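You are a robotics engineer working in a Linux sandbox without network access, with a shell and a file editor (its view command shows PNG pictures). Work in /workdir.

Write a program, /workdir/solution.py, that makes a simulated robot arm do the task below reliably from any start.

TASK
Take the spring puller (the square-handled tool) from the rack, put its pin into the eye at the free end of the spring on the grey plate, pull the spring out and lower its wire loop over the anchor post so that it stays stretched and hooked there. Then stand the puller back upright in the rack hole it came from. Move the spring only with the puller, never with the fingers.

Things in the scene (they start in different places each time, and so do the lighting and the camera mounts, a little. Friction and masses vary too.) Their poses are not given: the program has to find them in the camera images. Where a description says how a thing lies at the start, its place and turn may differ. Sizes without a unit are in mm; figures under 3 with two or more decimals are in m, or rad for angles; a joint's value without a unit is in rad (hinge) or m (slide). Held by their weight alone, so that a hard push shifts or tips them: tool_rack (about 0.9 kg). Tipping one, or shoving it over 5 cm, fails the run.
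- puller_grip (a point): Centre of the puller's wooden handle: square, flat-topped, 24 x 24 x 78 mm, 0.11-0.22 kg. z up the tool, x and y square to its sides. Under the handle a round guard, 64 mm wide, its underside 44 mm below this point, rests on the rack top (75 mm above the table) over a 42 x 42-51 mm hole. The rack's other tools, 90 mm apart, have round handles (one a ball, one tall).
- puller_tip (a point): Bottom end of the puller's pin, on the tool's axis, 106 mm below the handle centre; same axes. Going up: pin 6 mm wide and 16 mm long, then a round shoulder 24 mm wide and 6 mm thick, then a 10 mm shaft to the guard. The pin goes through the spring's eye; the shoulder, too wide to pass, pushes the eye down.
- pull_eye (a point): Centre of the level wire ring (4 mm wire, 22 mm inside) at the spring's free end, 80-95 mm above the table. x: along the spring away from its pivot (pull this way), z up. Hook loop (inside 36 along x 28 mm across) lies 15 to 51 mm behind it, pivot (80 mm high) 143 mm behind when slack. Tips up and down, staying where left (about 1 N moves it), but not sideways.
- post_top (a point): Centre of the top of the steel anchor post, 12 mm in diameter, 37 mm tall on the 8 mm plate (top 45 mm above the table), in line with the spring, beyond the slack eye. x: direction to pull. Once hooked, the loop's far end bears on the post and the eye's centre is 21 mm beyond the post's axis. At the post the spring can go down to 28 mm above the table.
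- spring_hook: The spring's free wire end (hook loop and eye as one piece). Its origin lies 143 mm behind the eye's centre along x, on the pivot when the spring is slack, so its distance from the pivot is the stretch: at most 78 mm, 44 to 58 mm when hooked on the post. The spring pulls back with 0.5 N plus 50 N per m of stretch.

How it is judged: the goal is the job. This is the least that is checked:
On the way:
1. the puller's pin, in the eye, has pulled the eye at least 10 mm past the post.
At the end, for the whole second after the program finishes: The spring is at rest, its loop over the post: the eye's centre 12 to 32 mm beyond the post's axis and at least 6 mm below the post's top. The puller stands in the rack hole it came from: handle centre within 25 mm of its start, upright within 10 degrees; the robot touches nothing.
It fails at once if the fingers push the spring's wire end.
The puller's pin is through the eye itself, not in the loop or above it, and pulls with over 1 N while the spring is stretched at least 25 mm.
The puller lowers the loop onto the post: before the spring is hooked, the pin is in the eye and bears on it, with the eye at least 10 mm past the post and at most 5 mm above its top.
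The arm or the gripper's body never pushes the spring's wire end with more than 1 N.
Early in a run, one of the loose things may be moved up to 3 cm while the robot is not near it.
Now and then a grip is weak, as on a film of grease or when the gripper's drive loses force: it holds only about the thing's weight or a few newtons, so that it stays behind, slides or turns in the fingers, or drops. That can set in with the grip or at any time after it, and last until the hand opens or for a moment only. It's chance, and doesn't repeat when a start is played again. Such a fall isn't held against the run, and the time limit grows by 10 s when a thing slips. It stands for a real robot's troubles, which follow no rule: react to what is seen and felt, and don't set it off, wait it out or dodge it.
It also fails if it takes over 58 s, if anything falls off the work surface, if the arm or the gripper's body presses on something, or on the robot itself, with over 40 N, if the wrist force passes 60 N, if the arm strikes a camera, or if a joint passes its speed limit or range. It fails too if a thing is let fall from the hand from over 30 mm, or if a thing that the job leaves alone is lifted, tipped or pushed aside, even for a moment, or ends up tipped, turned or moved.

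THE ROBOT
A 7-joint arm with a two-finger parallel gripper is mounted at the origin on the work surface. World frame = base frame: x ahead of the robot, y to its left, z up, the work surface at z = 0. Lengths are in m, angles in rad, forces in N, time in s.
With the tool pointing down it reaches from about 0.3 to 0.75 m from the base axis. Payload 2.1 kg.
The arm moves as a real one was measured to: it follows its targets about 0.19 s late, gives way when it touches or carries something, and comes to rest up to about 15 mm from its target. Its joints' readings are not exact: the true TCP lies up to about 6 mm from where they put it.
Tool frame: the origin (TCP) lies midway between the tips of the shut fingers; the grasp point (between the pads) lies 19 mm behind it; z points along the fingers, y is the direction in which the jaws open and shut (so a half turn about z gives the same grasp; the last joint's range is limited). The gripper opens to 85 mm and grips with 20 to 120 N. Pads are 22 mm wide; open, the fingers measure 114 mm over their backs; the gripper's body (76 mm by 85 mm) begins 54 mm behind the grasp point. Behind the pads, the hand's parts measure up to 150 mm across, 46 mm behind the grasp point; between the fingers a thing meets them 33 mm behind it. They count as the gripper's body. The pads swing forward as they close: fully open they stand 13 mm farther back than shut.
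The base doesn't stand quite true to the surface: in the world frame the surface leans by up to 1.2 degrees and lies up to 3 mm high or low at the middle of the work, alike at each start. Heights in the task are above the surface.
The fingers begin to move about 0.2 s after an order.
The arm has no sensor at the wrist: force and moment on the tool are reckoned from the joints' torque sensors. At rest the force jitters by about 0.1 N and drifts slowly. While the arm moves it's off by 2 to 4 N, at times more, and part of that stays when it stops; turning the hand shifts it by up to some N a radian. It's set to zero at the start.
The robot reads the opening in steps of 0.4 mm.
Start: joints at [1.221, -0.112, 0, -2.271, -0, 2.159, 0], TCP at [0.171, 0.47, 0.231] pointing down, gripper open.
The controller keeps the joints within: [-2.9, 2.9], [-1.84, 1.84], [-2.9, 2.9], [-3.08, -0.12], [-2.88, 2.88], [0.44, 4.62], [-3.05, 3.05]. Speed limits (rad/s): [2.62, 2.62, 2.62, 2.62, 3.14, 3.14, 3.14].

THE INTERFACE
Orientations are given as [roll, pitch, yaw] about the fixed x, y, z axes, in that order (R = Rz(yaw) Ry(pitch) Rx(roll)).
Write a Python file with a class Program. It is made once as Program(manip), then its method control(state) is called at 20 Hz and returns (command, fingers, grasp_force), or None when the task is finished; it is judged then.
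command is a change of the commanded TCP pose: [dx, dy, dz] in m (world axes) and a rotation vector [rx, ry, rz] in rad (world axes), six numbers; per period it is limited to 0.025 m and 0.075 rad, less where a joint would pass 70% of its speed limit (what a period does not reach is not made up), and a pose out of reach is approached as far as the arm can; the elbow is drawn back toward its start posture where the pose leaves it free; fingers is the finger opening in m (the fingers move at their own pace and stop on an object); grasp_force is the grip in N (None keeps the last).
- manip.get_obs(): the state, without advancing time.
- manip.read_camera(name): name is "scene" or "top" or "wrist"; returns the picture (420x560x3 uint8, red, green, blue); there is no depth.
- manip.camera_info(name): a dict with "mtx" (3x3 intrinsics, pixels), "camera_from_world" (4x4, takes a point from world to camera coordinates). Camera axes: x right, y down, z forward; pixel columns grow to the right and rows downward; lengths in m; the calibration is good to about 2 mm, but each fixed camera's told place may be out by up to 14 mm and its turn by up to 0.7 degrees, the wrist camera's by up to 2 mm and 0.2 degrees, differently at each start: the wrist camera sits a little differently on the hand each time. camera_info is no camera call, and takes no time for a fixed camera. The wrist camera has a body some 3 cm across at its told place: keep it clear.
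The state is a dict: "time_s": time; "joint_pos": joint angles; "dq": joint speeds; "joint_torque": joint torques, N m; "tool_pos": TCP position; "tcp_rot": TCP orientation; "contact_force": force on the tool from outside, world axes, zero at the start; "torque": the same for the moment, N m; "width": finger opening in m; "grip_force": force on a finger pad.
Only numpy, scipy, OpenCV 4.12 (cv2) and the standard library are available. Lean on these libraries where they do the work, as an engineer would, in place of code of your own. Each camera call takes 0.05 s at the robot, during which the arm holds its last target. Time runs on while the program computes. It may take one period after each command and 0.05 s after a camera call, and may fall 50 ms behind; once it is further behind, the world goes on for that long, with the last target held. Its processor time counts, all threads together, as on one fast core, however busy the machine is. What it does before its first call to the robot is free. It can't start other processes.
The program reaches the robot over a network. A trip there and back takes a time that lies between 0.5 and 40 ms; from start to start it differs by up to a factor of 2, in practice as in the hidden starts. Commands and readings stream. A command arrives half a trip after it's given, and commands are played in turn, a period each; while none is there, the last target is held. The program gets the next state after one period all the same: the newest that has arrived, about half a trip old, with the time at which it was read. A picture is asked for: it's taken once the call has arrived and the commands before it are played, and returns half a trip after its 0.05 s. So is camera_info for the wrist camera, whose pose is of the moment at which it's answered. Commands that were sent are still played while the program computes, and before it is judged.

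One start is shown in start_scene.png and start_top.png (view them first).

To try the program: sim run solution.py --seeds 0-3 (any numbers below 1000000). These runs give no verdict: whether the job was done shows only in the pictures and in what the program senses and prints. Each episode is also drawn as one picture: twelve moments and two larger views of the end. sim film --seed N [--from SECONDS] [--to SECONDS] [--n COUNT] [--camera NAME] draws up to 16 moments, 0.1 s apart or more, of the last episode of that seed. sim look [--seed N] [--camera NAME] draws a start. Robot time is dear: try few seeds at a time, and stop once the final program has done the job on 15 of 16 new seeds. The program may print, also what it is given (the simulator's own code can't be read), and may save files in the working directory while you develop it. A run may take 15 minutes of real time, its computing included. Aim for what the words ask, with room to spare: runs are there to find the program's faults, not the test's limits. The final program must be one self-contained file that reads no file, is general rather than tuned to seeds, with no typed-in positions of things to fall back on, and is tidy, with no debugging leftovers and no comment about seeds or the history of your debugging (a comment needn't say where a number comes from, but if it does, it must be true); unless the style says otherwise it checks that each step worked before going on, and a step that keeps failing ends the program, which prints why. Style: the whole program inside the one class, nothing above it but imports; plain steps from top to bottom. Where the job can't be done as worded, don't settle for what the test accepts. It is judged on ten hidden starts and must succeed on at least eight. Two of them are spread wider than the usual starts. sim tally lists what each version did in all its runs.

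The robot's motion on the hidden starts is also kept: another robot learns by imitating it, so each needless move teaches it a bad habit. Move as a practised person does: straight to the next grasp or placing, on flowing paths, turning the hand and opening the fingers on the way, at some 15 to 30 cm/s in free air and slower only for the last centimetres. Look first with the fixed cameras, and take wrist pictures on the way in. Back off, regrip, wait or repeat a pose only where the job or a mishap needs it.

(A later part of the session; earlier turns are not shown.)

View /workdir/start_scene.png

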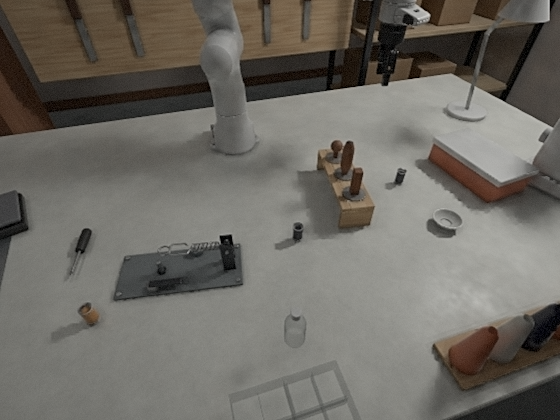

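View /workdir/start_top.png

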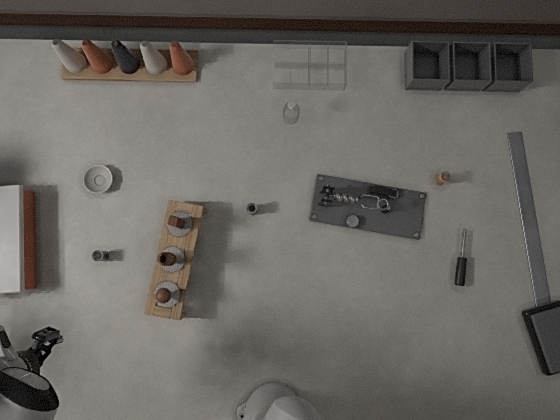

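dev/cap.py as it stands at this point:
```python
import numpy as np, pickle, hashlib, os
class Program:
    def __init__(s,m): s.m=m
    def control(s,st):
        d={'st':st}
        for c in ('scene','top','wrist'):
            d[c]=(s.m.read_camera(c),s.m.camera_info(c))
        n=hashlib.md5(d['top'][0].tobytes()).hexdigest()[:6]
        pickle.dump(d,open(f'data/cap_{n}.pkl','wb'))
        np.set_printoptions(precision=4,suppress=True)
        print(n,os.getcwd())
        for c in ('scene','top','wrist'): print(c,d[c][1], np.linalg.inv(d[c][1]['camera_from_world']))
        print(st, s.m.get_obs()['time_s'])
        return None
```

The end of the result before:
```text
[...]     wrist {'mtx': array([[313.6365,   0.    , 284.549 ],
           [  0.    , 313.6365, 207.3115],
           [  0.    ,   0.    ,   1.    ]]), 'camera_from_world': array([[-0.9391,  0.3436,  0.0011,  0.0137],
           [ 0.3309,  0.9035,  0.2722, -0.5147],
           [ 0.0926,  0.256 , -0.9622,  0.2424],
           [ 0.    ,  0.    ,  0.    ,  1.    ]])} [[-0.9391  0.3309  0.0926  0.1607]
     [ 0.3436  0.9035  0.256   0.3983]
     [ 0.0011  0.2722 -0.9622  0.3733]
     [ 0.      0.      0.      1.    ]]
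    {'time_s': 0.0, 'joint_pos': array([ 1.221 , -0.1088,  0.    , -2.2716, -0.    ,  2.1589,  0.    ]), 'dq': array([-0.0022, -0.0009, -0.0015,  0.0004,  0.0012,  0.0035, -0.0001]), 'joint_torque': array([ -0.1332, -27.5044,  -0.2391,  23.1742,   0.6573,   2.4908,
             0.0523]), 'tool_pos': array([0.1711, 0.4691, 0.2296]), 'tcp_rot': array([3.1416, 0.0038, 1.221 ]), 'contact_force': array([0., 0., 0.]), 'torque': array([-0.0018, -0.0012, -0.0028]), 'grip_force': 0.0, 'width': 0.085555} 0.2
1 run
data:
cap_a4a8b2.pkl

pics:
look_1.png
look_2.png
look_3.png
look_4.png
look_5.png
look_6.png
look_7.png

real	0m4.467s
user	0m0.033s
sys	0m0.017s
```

```bash
cd /workdir; sed -i '/for c in (.scene.,.top.,.wrist.): print/d; /print(st,/d; s/,os.getcwd()//' dev/cap.py; sim run dev/cap.py --seeds 1-15 | grep -v -e peaks -e printed | paste - - | tee dev/caplist.txt
python3 - <<'E'
import pickle,re,os,cv2,numpy as np
os.rename('data/cap_a4a8b2.pkl','data/cap0.pkl')
for l in open('dev/caplist.txt'):
    m=re.match(r'seed (\d+).*\s(\w{6})\s*$',l)
    if m: os.rename(f'data/cap_{m[2]}.pkl',f'data/cap{m[1]}.pkl')
ims=[pickle.load(open(f'data/cap{i}.pkl','rb'))['top'][0][100:380,40:520,::-1] for i in range(16)]
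cv2.imwrite('/tmp/z.png',np.vstack([np.hstack(ims[i:i+4]) for i in range(0,16,4)]))
E
```

View /tmp/z.png

```text
seed 1: ran (1.52 s)	    14ba7c
seed 2: ran (1.54 s)	    9869c7
seed 3: ran (1.52 s)	    0728c3
seed 4: ran (1.51 s)	    a7f63f
seed 5: ran (1.54 s)	    69c2b4
seed 6: ran (1.51 s)	    44652e
seed 7: ran (1.51 s)	    70d328
seed 8: ran (1.51 s)	    b06b29
seed 9: ran (1.52 s)	    ed2c47
seed 10: ran (1.51 s)	    7bbeff
seed 11: ran (1.51 s)	    e6fac6
seed 12: ran (1.51 s)	    8a8328
seed 13: ran (1.52 s)	    da9ef4
seed 14: ran (1.52 s)	    87258e
seed 15: ran (1.52 s)	    21884c
15 run
```

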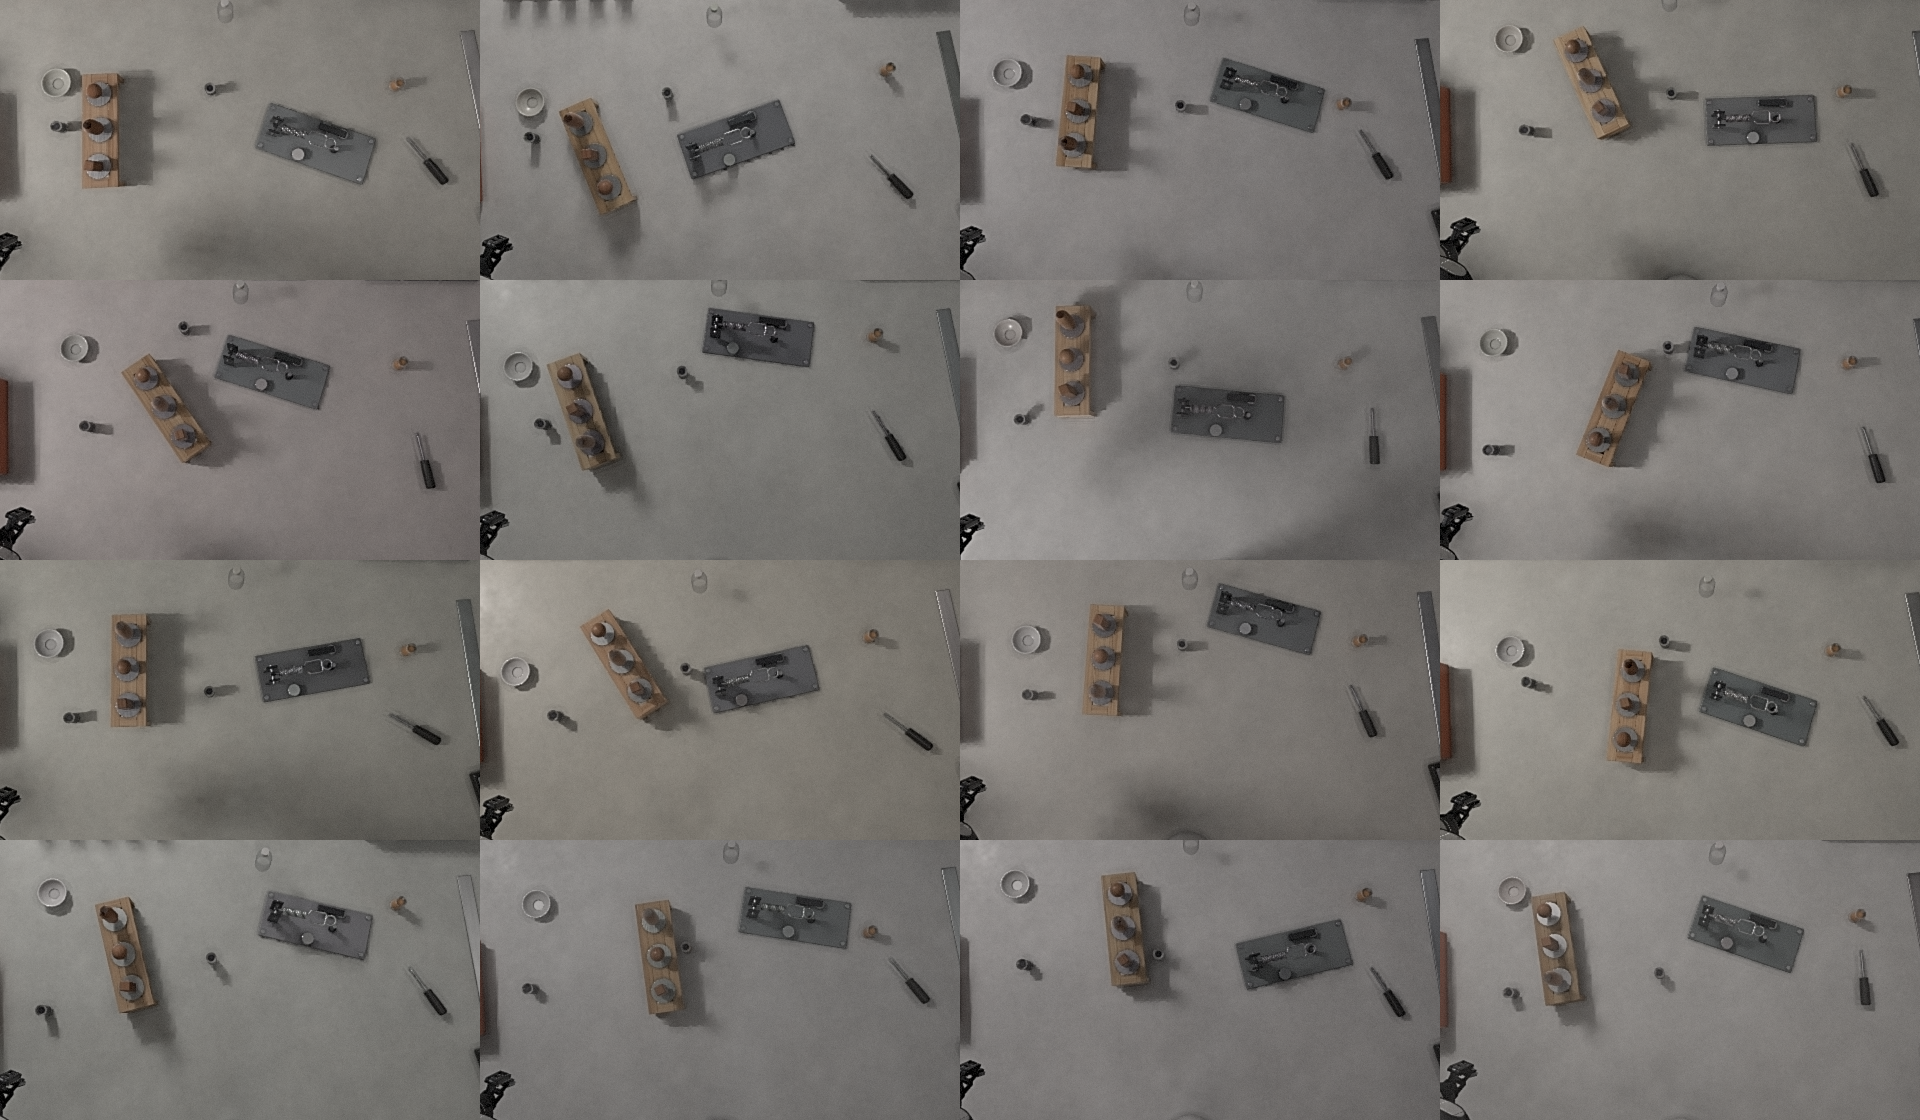

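```bash
cd /workdir; cat > dev/common.py <<'E'
import pickle,cv2,numpy as np
np.set_printoptions(precision=4,suppress=True,linewidth=160)
def cap(i): return pickle.load(open(f'/workdir/data/cap{i}.pkl','rb'))
def rect(img,info,z,x0,y0,n,m,s):
    P=info['mtx']@info['camera_from_world'][:3]
    H=P@np.array([[s,0,x0],[0,s,y0],[0,0,z],[0,0,1]])
    return cv2.warpPerspective(img,H,(n,m),flags=cv2.WARP_INVERSE_MAP|cv2.INTER_LINEAR)
E
cat > dev/t1.py <<'E'
from common import *
out=[]
for i in range(16):
    d=cap(i); img,info=d['top']
    r=rect(img,info,.075,.2,-.5,300,500,.002)
    lab=cv2.cvtColor(cv2.GaussianBlur(r,(0,0),1),cv2.COLOR_RGB2LAB).astype(float)
    med=np.median(lab.reshape(-1,3),0)
    w=(lab[...,1]-med[1])+(lab[...,2]-med[2])
    m=(w>12).astype(np.uint8)
    for c in cv2.findContours(m,0,1)[0]:
        if cv2.contourArea(c)>1500:
            (x,y),(a,b),t=cv2.minAreaRect(c); print(i,'rack',np.round([.2+x*.002,-.5+y*.002,a*2,b*2,t],3),end=' ')
    r2=rect(img,info,.008,.2,-.5,300,500,.002)
    g=cv2.GaussianBlur(r2[...,0],(0,0),1).astype(float)
    bg=cv2.medianBlur(r2[...,0].copy(),151)
    m2=(g<.78*bg).astype(np.uint8)
    m2=cv2.morphologyEx(m2,cv2.MORPH_CLOSE,np.ones((3,3)))
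    for c in cv2.findContours(m2,0,1)[0]:
        if cv2.contourArea(c)>4000:
            (x,y),(a,b),t=cv2.minAreaRect(c); print('plate',np.round([.2+x*.002,-.5+y*.002,a*2,b*2,t],3),end=' ')
    print()
    out.append(np.dstack([m,m2,m2])*255)
cv2.imwrite('/tmp/z.png',np.vstack([np.hstack(out[:8]),np.hstack(out[8:])])[::1,::1])
E
cd dev; python3 t1.py
```

View /tmp/z.png

```text
0 rack [  0.481   0.342 287.244  94.112   1.302] plate [  0.486   0.353 305.623 288.576   2.337] plate [  0.445  -0.22  308.757 138.302  70.346] 
1 rack [  0.404   0.33  287.561  92.177  23.199] plate [  0.361   0.334 373.053 112.227  25.278] plate [  0.427  -0.037 163.174 300.416  18.435] 
2 rack [  0.557   0.302  94.743 225.985  86.82 ] plate [  0.524   0.265 203.757 314.948  87.709] plate [  0.587  -0.205 309.939 135.032  73.72 ] 
3 rack [  0.571   0.243 290.689  85.865  26.565] plate [  0.579   0.195 338.977 188.209  25.71 ] plate [  0.487  -0.22  134.238 307.4     3.576] 
plate [  0.466   0.155 353.94  157.569  36.091] plate [  0.579  -0.085 305.713 132.195  72.121] 
plate [  0.416   0.318 428.661 128.87   19.22 ] plate [  0.662  -0.124 303.152 138.424  80.538] 
6 rack [  0.571   0.315 234.64   85.995   2.806] plate [  0.627   0.3   340.839 165.43    1.804] plate [  0.469  -0.097 308.167 136.827  85.601] 
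7 rack [  0.468   0.177  89.484 286.5    71.428] plate [  0.544  -0.015 281.495 639.528  26.792] 
plate [  0.527   0.216 200.    310.     90.   ] plate [  0.535  -0.231 133.359 309.471  11.31 ] 
plate [  0.545   0.21  377.613 134.484  29.624] plate [  0.511  -0.089 158.02  370.864   7.125] 
plate [  0.527   0.192 304.314 192.921   4.529] plate [  0.652  -0.193 303.914 135.934  75.53 ] 
plate [  0.402   0.094 319.522 180.409   1.863] plate [  0.415  -0.206 312.046 133.594  71.313] 
12 rack [  0.575   0.309 151.739  89.44   13.241] plate [  0.463   0.271 417.851 123.901  15.772] plate [  0.592  -0.217 305.11  144.551  75.964] 
plate [  0.493   0.122 340.599 152.315   7.125] plate [  0.622  -0.206 305.101 134.449  80.34 ] 
plate [  0.538   0.148 349.598 169.832   6.633] plate [  0.494  -0.264 149.596 303.723  15.068] 
plate [  0.486   0.332 375.898 130.673   8.13 ] plate [  0.565  -0.168 303.411 133.404  71.862]
```

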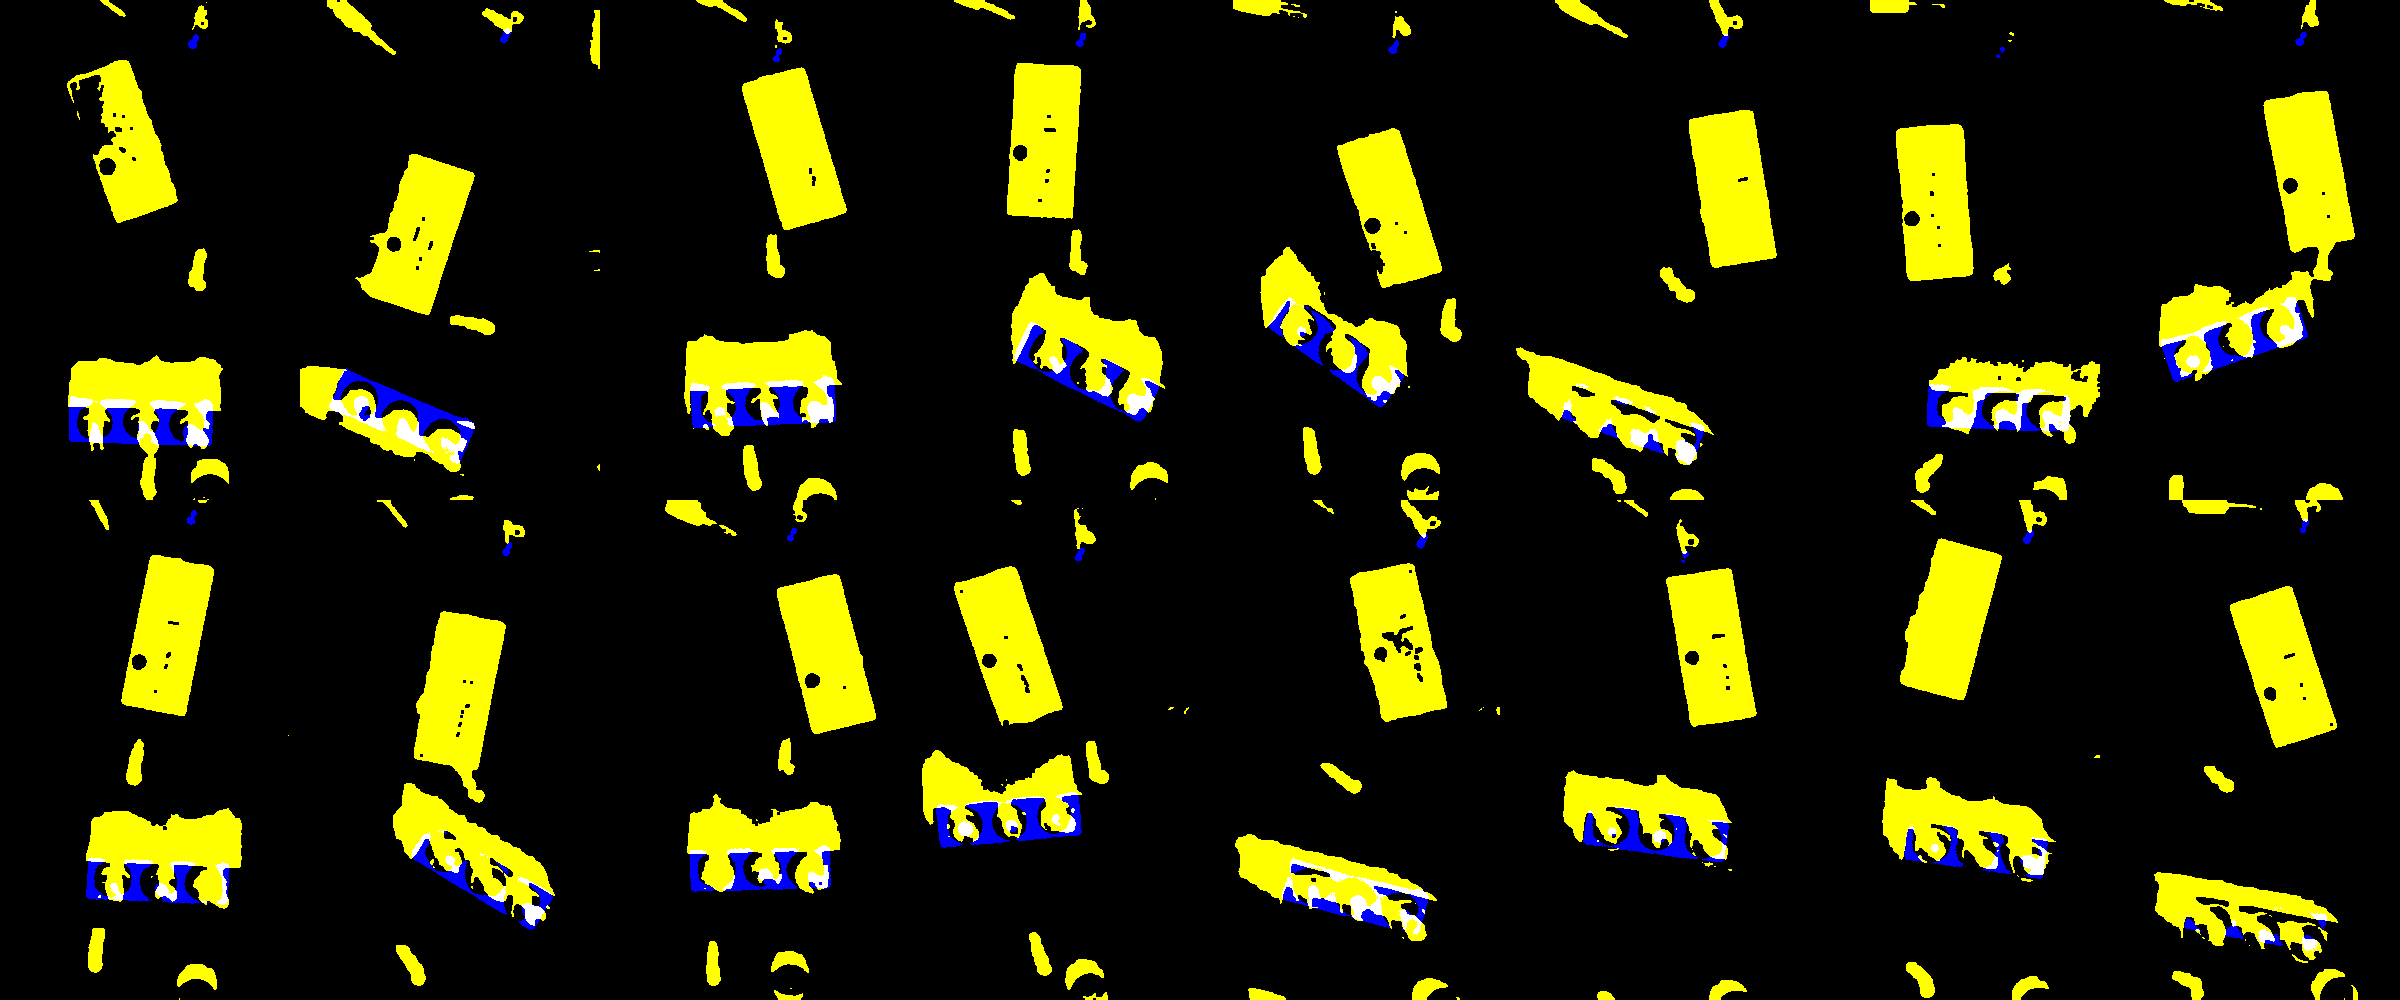

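```bash
cd /workdir; cat > dev/fly.py <<'E'
import numpy as np, pickle
from scipy.spatial.transform import Rotation as R
class Program:
    def __init__(s,m): s.m=m; s.g=None; s.log=[]; s.pics=[]
    def control(s,st):
        s.st=st
        if s.g is None:
            s.p=np.array(st['tool_pos']); s.r=R.from_euler('xyz',st['tcp_rot']); s.g=s.run()
        c=next(s.g,None)
        s.log.append((st,s.p.copy(),s.r.as_quat()))
        if c is None: pickle.dump((s.log,s.pics),open('data/fly.pkl','wb'))
        return c
    def go(s,p,yaw,T,pitch=0,snap=None):
        p0=s.p.copy(); r0=s.r; r1=R.from_euler('xyz',[np.pi,pitch,yaw]); dv=(r1*r0.inv()).as_rotvec(); n=int(T*20)
        for i in range(1,n+1):
            u=i/n; u=u**3*(10-15*u+6*u*u)
            q=p0+(np.array(p)-p0)*u; r=R.from_rotvec(dv*u)*r0
            c=np.r_[q-s.p,(r*s.r.inv()).as_rotvec()]; s.p=q; s.r=r
            if snap and i in snap: s.snap()
            yield c,0.06,None
    def snap(s):
        t0=s.m.get_obs()['time_s']; im=s.m.read_camera('wrist'); o1=s.m.get_obs(); inf=s.m.camera_info('wrist'); o2=s.m.get_obs()
        s.pics.append((im,inf,t0,o1,o2)); print(round(s.st['time_s'],3),round(t0,3),round(o1['time_s'],3),round(o2['time_s'],3))
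    def stop(s):
        for i in range(16): yield np.zeros(6),0.06,None
        s.snap()
    def run(s):
        s.snap()
        for p,yaw,T,pt,sn in [((.39,.34,.27),0.02,2,0,(25,35)),((.39,.34,.2),0.02,.8,0,None),((.39,.34,.3),0.02,.8,0,None),((.46,-.1,.25),-.34,2.5,0,(25,35)),((.44,-.24,.22),-.34,1.2,0,None),((.46,-.22,.14),-.34,1,0,None),((.36,-.19,.12),-.34,1.5,-.6,None)]:
            yield from s.go(p,yaw,T,pt,sn); yield from s.stop()
E
sim run dev/fly.py --seeds 0-0; cd dev; cat > t2.py <<'E'
from common import *
from scipy.spatial.transform import Rotation as R
log,pics=pickle.load(open('../data/fly.pkl','rb'))
ims=[p[0][...,::-1] for p in pics]
cv2.imwrite('/tmp/z.png',np.vstack([np.hstack(ims[i:i+3]) for i in range(0,12,3)]))
for im,inf,t0,o1,o2 in pics:
    T=np.eye(4);T[:3,:3]=R.from_euler('xyz',o2['tcp_rot']).as_matrix();T[:3,3]=o2['tool_pos']
    X=np.linalg.inv(inf['camera_from_world']@T); print(X[:3,3],R.from_matrix(X[:3,:3]).as_euler('xyz',degrees=True))
for st,p,q in log[::3]:
    print(round(st['time_s'],3),p,np.round((st['tool_pos']-p)*1e3,1),np.round((R.from_euler('xyz',st['tcp_rot'])*R.from_quat(q).inv()).as_rotvec(degrees=True),2),np.round(st['contact_force'],1))
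E
python3 t2.py
```

View /tmp/z.png

```text
seed 0: ran (17.67 s)
  peaks (forces smoothed over 0.04 s; joint_speed as a share of its limit): {'wrist_N': 2.08, 'joint_speed': 0.68}
  printed:
    0.0 0.0 0.058 0.075
    1.275 1.275 1.333 1.35
    1.85 1.85 1.917 1.933
    3.033 3.033 3.1 3.108
    4.708 4.708 4.775 4.792
    6.392 6.392 6.458 6.475
    7.675 7.675 7.742 7.75
    8.25 8.25 8.317 8.333
    9.933 9.933 10.0 10.017
    12.017 12.017 12.083 12.1
    13.9 13.9 13.967 13.983
    16.283 16.283 16.35 16.358
seed 0 drawn, picture: /workdir/pics/film_17_0.png
1 run
[-0.0706  0.0145 -0.1435] [-16.016    0.0609 -89.9466]
[-0.0706  0.0145 -0.1435] [-16.0164   0.061  -89.9459]
[-0.0706  0.0145 -0.1435] [-16.0165   0.0612 -89.9459]
[-0.0706  0.0145 -0.1435] [-16.0179   0.06   -89.9446]
[-0.0706  0.0145 -0.1435] [-16.0169   0.0612 -89.9458]
[-0.0706  0.0145 -0.1435] [-16.0158   0.0607 -89.9459]
[-0.0706  0.0145 -0.1435] [-16.016    0.0609 -89.9459]
[-0.0706  0.0145 -0.1435] [-16.0167   0.0608 -89.9473]
[-0.0706  0.0145 -0.1435] [-16.0169   0.0609 -89.9468]
[-0.0706  0.0145 -0.1435] [-16.0164   0.0615 -89.9458]
[-0.0706  0.0145 -0.1435] [-16.0167   0.061  -89.9469]
[-0.0706  0.0145 -0.1435] [-16.0168   0.0617 -89.9459]
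0.0 [0.1712 0.4691 0.2296] [-0.  0. -0.] [-0.    0.    0.01] [0. 0. 0.]
0.225 [0.173  0.468  0.2299] [-1.9  1.1 -0.4] [-0.    0.    0.59] [ 0.1 -0.  -0. ]
0.375 [0.18   0.4639 0.2312] [-8.8  5.2 -1.6] [-0.    0.01  2.78] [-0.2 -0.1  0.1]
0.525 [0.1938 0.4557 0.2337] [-20.2  12.5  -4.2] [-0.01  0.03  6.36] [-1.4 -0.1 -0.6]
0.675 [0.2144 0.4436 0.2376] [-31.6  21.1  -8. ] [-0.    0.09 10.07] [-1.6  0.5 -0.8]
0.825 [0.2406 0.4281 0.2424] [-40.5  29.4 -12.5] [ 0.07  0.16 13.35] [-0.9  1.7 -0.2]
0.975 [0.2703 0.4106 0.2479] [-45.9  35.7 -15.3] [ 0.32  0.16 15.71] [ 0.   1.2 -0.9]
1.125 [0.3009 0.3925 0.2535] [-48.5  37.  -16.5] [ 0.51  0.22 16.81] [ 0.4  0.7 -1.2]
1.275 [0.3298 0.3755 0.2589] [-47.5  33.8 -16.7] [ 0.63  0.16 16.54] [ 1.  -0.9  1. ]
1.5 [0.3543 0.3611 0.2634] [-33.2  22.6 -13.1] [ 0.81  0.05 12.6 ] [ 2.  -0.1 -1.1]
1.65 [0.3727 0.3502 0.2668] [-35.   22.  -11.6] [ 0.9  -0.05 11.62] [ 3.3  0.  -2. ]
1.8 [0.3842 0.3434 0.2689] [-27.2  15.4  -7.8] [ 1.04 -0.19  8.59] [ 2.6 -1.9 -1.5]
2.033 [0.3892 0.3405 0.2698] [-9.3  3.7 -3.7] [ 1.06 -0.29  3.44] [ 3.  -1.  -1.9]
2.183 [0.39 0.34 0.27] [-5.6  2.3 -3.8] [ 0.96 -0.27  1.91] [ 2.  -0.9 -2.5]
2.333 [0.39 0.34 0.27] [-3.1  1.5 -3.9] [ 0.89 -0.26  0.94] [ 1.2 -0.9 -2.3]
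2.483 [0.39 0.34 0.27] [-1.7  0.7 -3.9] [ 0.87 -0.25  0.63] [ 1.2 -1.3 -2.6]
2.633 [0.39 0.34 0.27] [-1.3  0.2 -3.9] [ 0.85 -0.26  0.55] [ 1.5 -1.3 -2.4]
2.783 [0.39 0.34 0.27] [-1.3  0.1 -3.8] [ 0.82 -0.29  0.54] [ 1.6 -1.3 -2.6]
2.933 [0.39 0.34 0.27] [-1.3  0.1 -3.8] [ 0.79 -0.32  0.54] [ 1.7 -1.4 -2.5]
3.158 [0.39   0.34   0.2689] [-1.1 -0.  -2.6] [ 0.74 -0.36  0.53] [ 1.9 -1.5 -2.8]
3.308 [0.39   0.34   0.2574] [-1.1 -0.1  8.9] [ 0.72 -0.38  0.52] [ 1.9 -1.5 -2.5]
3.458 [0.39  0.34  0.235] [-1.1 -0.5 29.2] [ 0.52 -0.24  0.5 ] [ 1.5 -1.5 -0.7]
3.608 [0.39   0.34   0.2126] [-1.8 -1.7 41. ] [-0.08  0.25  0.47] [ 1.6 -2.2 -0.7]
3.758 [0.39   0.34   0.2011] [-1.3 -2.  30.3] [-0.39  0.34  0.43] [ 2.2 -2.  -0.8]
3.908 [0.39 0.34 0.2 ] [-1.5 -2.8  8.3] [-0.79  0.51  0.43] [ 2.4 -2.8 -0.8]
4.058 [0.39 0.34 0.2 ] [-1.6 -3.2 -2.8] [-1.07  0.67  0.43] [ 1.5 -1.2 -0.3]
4.208 [0.39 0.34 0.2 ] [-1.2 -3.  -3.4] [-1.05  0.63  0.42] [ 1.6 -1.3  0. ]
4.358 [0.39 0.34 0.2 ] [-1.  -2.9 -3.4] [-1.03  0.6   0.41] [ 1.7 -1.4 -0.1]
4.508 [0.39 0.34 0.2 ] [-1.  -2.9 -3.3] [-1.03  0.59  0.41] [ 1.7 -1.5 -0.1]
4.658 [0.39 0.34 0.2 ] [-1.  -2.9 -3.3] [-1.03  0.59  0.41] [ 1.7 -1.5 -0. ]
4.892 [0.39   0.34   0.2049] [-1.  -2.9 -8.2] [-1.03  0.59  0.41] [ 1.7 -1.5 -0.1]
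5.042 [0.39   0.34   0.2275] [ -1.   -2.9 -30.8] [-1.03  0.58  0.41] [ 1.7 -1.6 -0.4]
5.192 [0.39   0.34   0.2616] [  1.3  -0.8 -59.2] [-0.62  0.15  0.42] [ 0.7 -3.4 -1.5]
5.342 [0.39   0.34   0.2896] [  3.    1.2 -64.9] [-0.39  0.01  0.43] [ 1.8 -1.7 -3.4]
5.492 [0.39   0.34   0.2998] [  3.7   2.2 -39.2] [-0.1  -0.15  0.43] [ 2.9 -3.3 -1.4]
5.642 [0.39 0.34 0.3 ] [  3.4   2.1 -10.1] [ 0.33 -0.52  0.43] [ 1.8 -2.5 -0.7]
5.792 [0.39 0.34 0.3 ] [ 2.9  1.6 -1.1] [ 0.5  -0.69  0.43] [ 2.8 -3.1 -0.9]
5.942 [0.39 0.34 0.3 ] [ 2.5  1.3 -1.7] [ 0.4  -0.59  0.44] [ 3.2 -3.  -1.6]
6.092 [0.39 0.34 0.3 ] [ 2.4  1.3 -1.8] [ 0.37 -0.58  0.44] [ 3.2 -2.8 -1.5]
6.242 [0.39 0.34 0.3 ] [ 2.4  1.2 -1.8] [ 0.35 -0.59  0.43] [ 3.2 -2.7 -1.6]
6.392 [0.39 0.34 0.3 ] [ 2.5  1.2 -1.8] [ 0.34 -0.6   0.43] [ 3.3 -2.8 -1.5]
6.625 [0.3903 0.338  0.2998] [ 2.2  3.1 -1.5] [ 0.33 -0.61  0.52] [ 3.1 -2.7 -1.4]
6.775 [0.3915 0.3303 0.2989] [ 1.1 10.5 -0.7] [ 0.31 -0.61  0.84] [ 2.8 -2.4 -1.4]
6.925 [0.3941 0.3145 0.2971] [ 0.  24.   0.7] [ 0.26 -0.55  1.29] [ 2.2 -1.1 -0.6]
7.075 [0.398  0.2897 0.2943] [-1.  41.6  0.7] [ 0.03 -0.28  1.63] [ 1.6 -1.  -0.5]
7.225 [0.4033 0.2562 0.2905] [-3.  59.2  0.4] [-0.27  0.19  1.83] [ 2.6 -0.1 -0.9]
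7.375 [0.4098 0.2153 0.2858] [-4.7 72.7  2. ] [-0.44  0.68  2.25] [ 2.4 -1.6 -0.6]
7.525 [0.4172 0.169  0.2806] [-5.8 80.4  4.6] [-0.66  1.06  2.62] [ 3.9 -0.9 -0.2]
7.675 [0.425 0.12  0.275] [-7.2 83.7  6.7] [-0.79  1.39  2.85] [ 2.4 -0.9 -0.9]
7.9 [0.4328 0.071  0.2694] [-6.9 67.5  6.1] [-0.41  1.51  2.18] [ 3.3 -2.5 -0.2]
8.05 [0.4402 0.0247 0.2642] [-10.2  79.6   7.4] [-0.46  1.39  2.73] [ 3.2 -0.5 -0.2]
8.2 [ 0.4467 -0.0162  0.2595] [-9.8 75.1  6.6] [-0.38  1.32  2.55] [ 2.7 -2.8 -0.1]
8.433 [ 0.452  -0.0497  0.2557] [-9.  41.7  5.4] [0.31 0.99 1.04] [ 1.9 -5.5 -0.4]
8.583 [ 0.4559 -0.0745  0.2529] [-11.5  45.7   6.6] [0.53 0.71 1.15] [ 2.4 -2.4 -0.7]
8.733 [ 0.4585 -0.0903  0.2511] [-12.1  38.7   3.8] [0.54 0.54 0.81] [ 2.9 -2.8 -0.7]
8.883 [ 0.4597 -0.098   0.2502] [-11.2  23.    0.7] [0.32 0.56 0.2 ] [ 2.3 -2.8 -1. ]
9.033 [ 0.46 -0.1   0.25] [-9.4  9.4 -1. ] [-0.01  0.64 -0.29] [ 1.2 -5.2 -0.5]
9.183 [ 0.46 -0.1   0.25] [-8.1  2.  -2. ] [-0.24  0.72 -0.53] [ 1.4 -4.4 -0.1]
9.333 [ 0.46 -0.1   0.25] [-7.6  0.1 -2.1] [-0.5   0.79 -0.52] [ 1.5 -4.   0.3]
9.483 [ 0.46 -0.1   0.25] [-7.5  0.3 -1.9] [-0.73  0.81 -0.45] [ 1.7 -4.2 -0.2]
9.633 [ 0.46 -0.1   0.25] [-7.4  0.6 -1.6] [-0.79  0.81 -0.42] [ 1.5 -4.4 -0.3]
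9.783 [ 0.46 -0.1   0.25] [-7.5  0.4 -1.5] [-0.79  0.82 -0.42] [ 1.5 -4.9 -0.3]
9.933 [ 0.46   -0.1001  0.25  ] [-7.6  0.3 -1.5] [-0.8   0.83 -0.43] [ 1.5 -4.8  0. ]
10.167 [ 0.4593 -0.105   0.2489] [-6.9  5.1 -0.5] [-0.81  0.85 -0.43] [ 1.7 -4.7  0.1]
10.317 [ 0.457  -0.1213  0.2454] [-4.6 20.4  2.8] [-0.83  0.84 -0.4 ] [ 1.9 -4.5  0.4]
10.467 [ 0.4531 -0.1485  0.2396] [-1.6 39.9  7.4] [-0.88  0.82 -0.33] [ 2.9 -2.2 -0.2]
10.617 [ 0.4484 -0.1809  0.2327] [ 0.5 53.7 10.8] [-0.96  0.8  -0.27] [ 2.6 -2.3  0.5]
10.767 [ 0.4442 -0.2106  0.2263] [ 0.  55.1 10.9] [-0.93  0.79 -0.27] [ 1.9 -2.5  0.1]
10.917 [ 0.4413 -0.231   0.2219] [-2.9 43.   8.2] [-0.75  0.78 -0.38] [ 2.7 -2.7 -1.1]
11.067 [ 0.4401 -0.2393  0.2202] [-6.4 23.7  3.9] [-0.6   0.81 -0.49] [ 2.1 -4.1 -1.3]
11.217 [ 0.44 -0.24  0.22] [-8.5  7.9 -0. ] [-0.53  0.93 -0.52] [ 1.1 -4.4 -2.3]
11.367 [ 0.44 -0.24  0.22] [-8.6  2.  -1.8] [-0.48  1.03 -0.52] [ 0.4 -4.1 -1.9]
11.517 [ 0.44 -0.24  0.22] [-7.7  1.9 -1.9] [-0.49  1.03 -0.47] [ 0.6 -3.8 -2. ]
11.667 [ 0.44 -0.24  0.22] [-7.1  2.8 -1.5] [-0.52  1.   -0.41] [ 0.6 -4.  -1.8]
11.817 [ 0.44 -0.24  0.22] [-6.9  3.  -1.3] [-0.53  0.98 -0.4 ] [ 1. -4. -2.]
11.967 [ 0.44 -0.24  0.22] [-7.   2.8 -1.1] [-0.54  0.96 -0.41] [ 1.3 -3.9 -2.1]
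12.2 [ 0.4405 -0.2395  0.2179] [-7.6  2.1  1.2] [-0.55  0.95 -0.42] [ 1.4 -4.  -2.1]
12.35 [ 0.4433 -0.2367  0.207 ] [-10.3  -0.5  11.9] [-0.54  0.97 -0.42] [ 1.1 -3.9 -1.7]
12.5 [ 0.4481 -0.2319  0.1875] [-13.1  -4.7  28.8] [-0.55  0.88 -0.41] [ 2.1 -4.2 -0.5]
12.65 [ 0.4537 -0.2263  0.1654] [-13.2  -7.9  40.3] [-0.59  0.68 -0.24] [ 2.4 -3.9  0.4]
12.8 [ 0.4579 -0.2221  0.1483] [-11.7  -6.9  36.7] [-0.55  0.66  0.14] [ 3.9 -2.9 -0. ]
12.95 [ 0.4598 -0.2202  0.1407] [-8.7 -3.1 21. ] [-0.46  0.85  0.55] [ 2.9 -5.5  0.2]
13.1 [ 0.46 -0.22  0.14] [-5.5  0.3  4.7] [-0.38  1.12  0.83] [ 3.4 -3.7 -0.2]
13.25 [ 0.46 -0.22  0.14] [-4.4  1.1 -2.1] [-0.35  1.27  0.91] [ 2.5 -4.5 -0.2]
13.4 [ 0.46 -0.22  0.14] [-4.3  0.5 -2.3] [-0.35  1.22  0.84] [ 1.8 -4.6  0.5]
13.55 [ 0.46 -0.22  0.14] [-4.4  0.  -2.3] [-0.34  1.19  0.78] [ 1.6 -4.1  0.3]
13.7 [ 0.46 -0.22  0.14] [-4.4  0.1 -2.4] [-0.32  1.18  0.79] [ 1.7 -4.3  0.2]
13.85 [ 0.46 -0.22  0.14] [-4.3  0.3 -2.4] [-0.3   1.18  0.8 ] [ 1.8 -4.2  0.2]
14.083 [ 0.4591 -0.2197  0.1398] [-3.4  0.1 -2.2] [-0.18  1.44  0.79] [ 1.6 -4.1  0.2]
14.233 [ 0.4542 -0.2183  0.1388] [ 1.9 -1.6 -1.1] [0.35 2.97 0.78] [ 1.1 -4.   0.3]
14.383 [ 0.4437 -0.2151  0.1367] [14.4 -6.   0.3] [1.2  5.64 0.72] [ 1.8 -4.4  0.6]
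14.533 [ 0.4283 -0.2105  0.1337] [ 28.7 -11.3  -0.9] [2.11 8.55 0.48] [ 3.  -5.1  1. ]
14.683 [ 0.41  -0.205  0.13 ] [ 39.2 -14.8  -2.3] [ 2.95 10.62 -0.09] [ 3.9 -4.1 -1.2]
14.833 [ 0.3917 -0.1995  0.1263] [ 43.4 -14.6  -2.6] [ 3.52 11.18 -0.27] [ 4.1 -5.5  0.8]
14.983 [ 0.3763 -0.1949  0.1233] [ 39.4 -12.6  -2.6] [ 3.4  10.18 -0.3 ] [ 2.8 -3.6  0.3]
15.133 [ 0.3658 -0.1917  0.1212] [ 27.4 -12.8  -2.7] [ 2.28  8.   -0.49] [ 0.7 -4.5  1.5]
15.283 [ 0.3609 -0.1903  0.1202] [ 13.8 -10.2  -3. ] [ 1.14  5.27 -0.72] [ 2.1 -4.8  0.9]
15.433 [ 0.36 -0.19  0.12] [ 6.6 -7.8 -0.8] [ 0.17  2.94 -0.84] [ 1.8 -5.3  0.3]
15.583 [ 0.36 -0.19  0.12] [ 5.9 -2.7 -0.4] [ 0.16  1.91 -0.35] [ 2.2 -5.8  0.7]
15.733 [ 0.36 -0.19  0.12] [ 5.6  0.3 -1.5] [0.57 1.73 0.03] [ 3.7 -4.9  1.1]
15.883 [ 0.36 -0.19  0.12] [ 4.9 -0.2 -1.9] [0.63 1.75 0.  ] [ 3.1 -4.4  1.1]
16.033 [ 0.36 -0.19  0.12] [ 4.7 -0.4 -2. ] [ 0.63  1.76 -0.01] [ 3.2 -4.   1.1]
16.183 [ 0.36 -0.19  0.12] [ 4.7 -0.4 -2. ] [ 0.63  1.76 -0.01] [ 3.1 -3.9  1. ]
```

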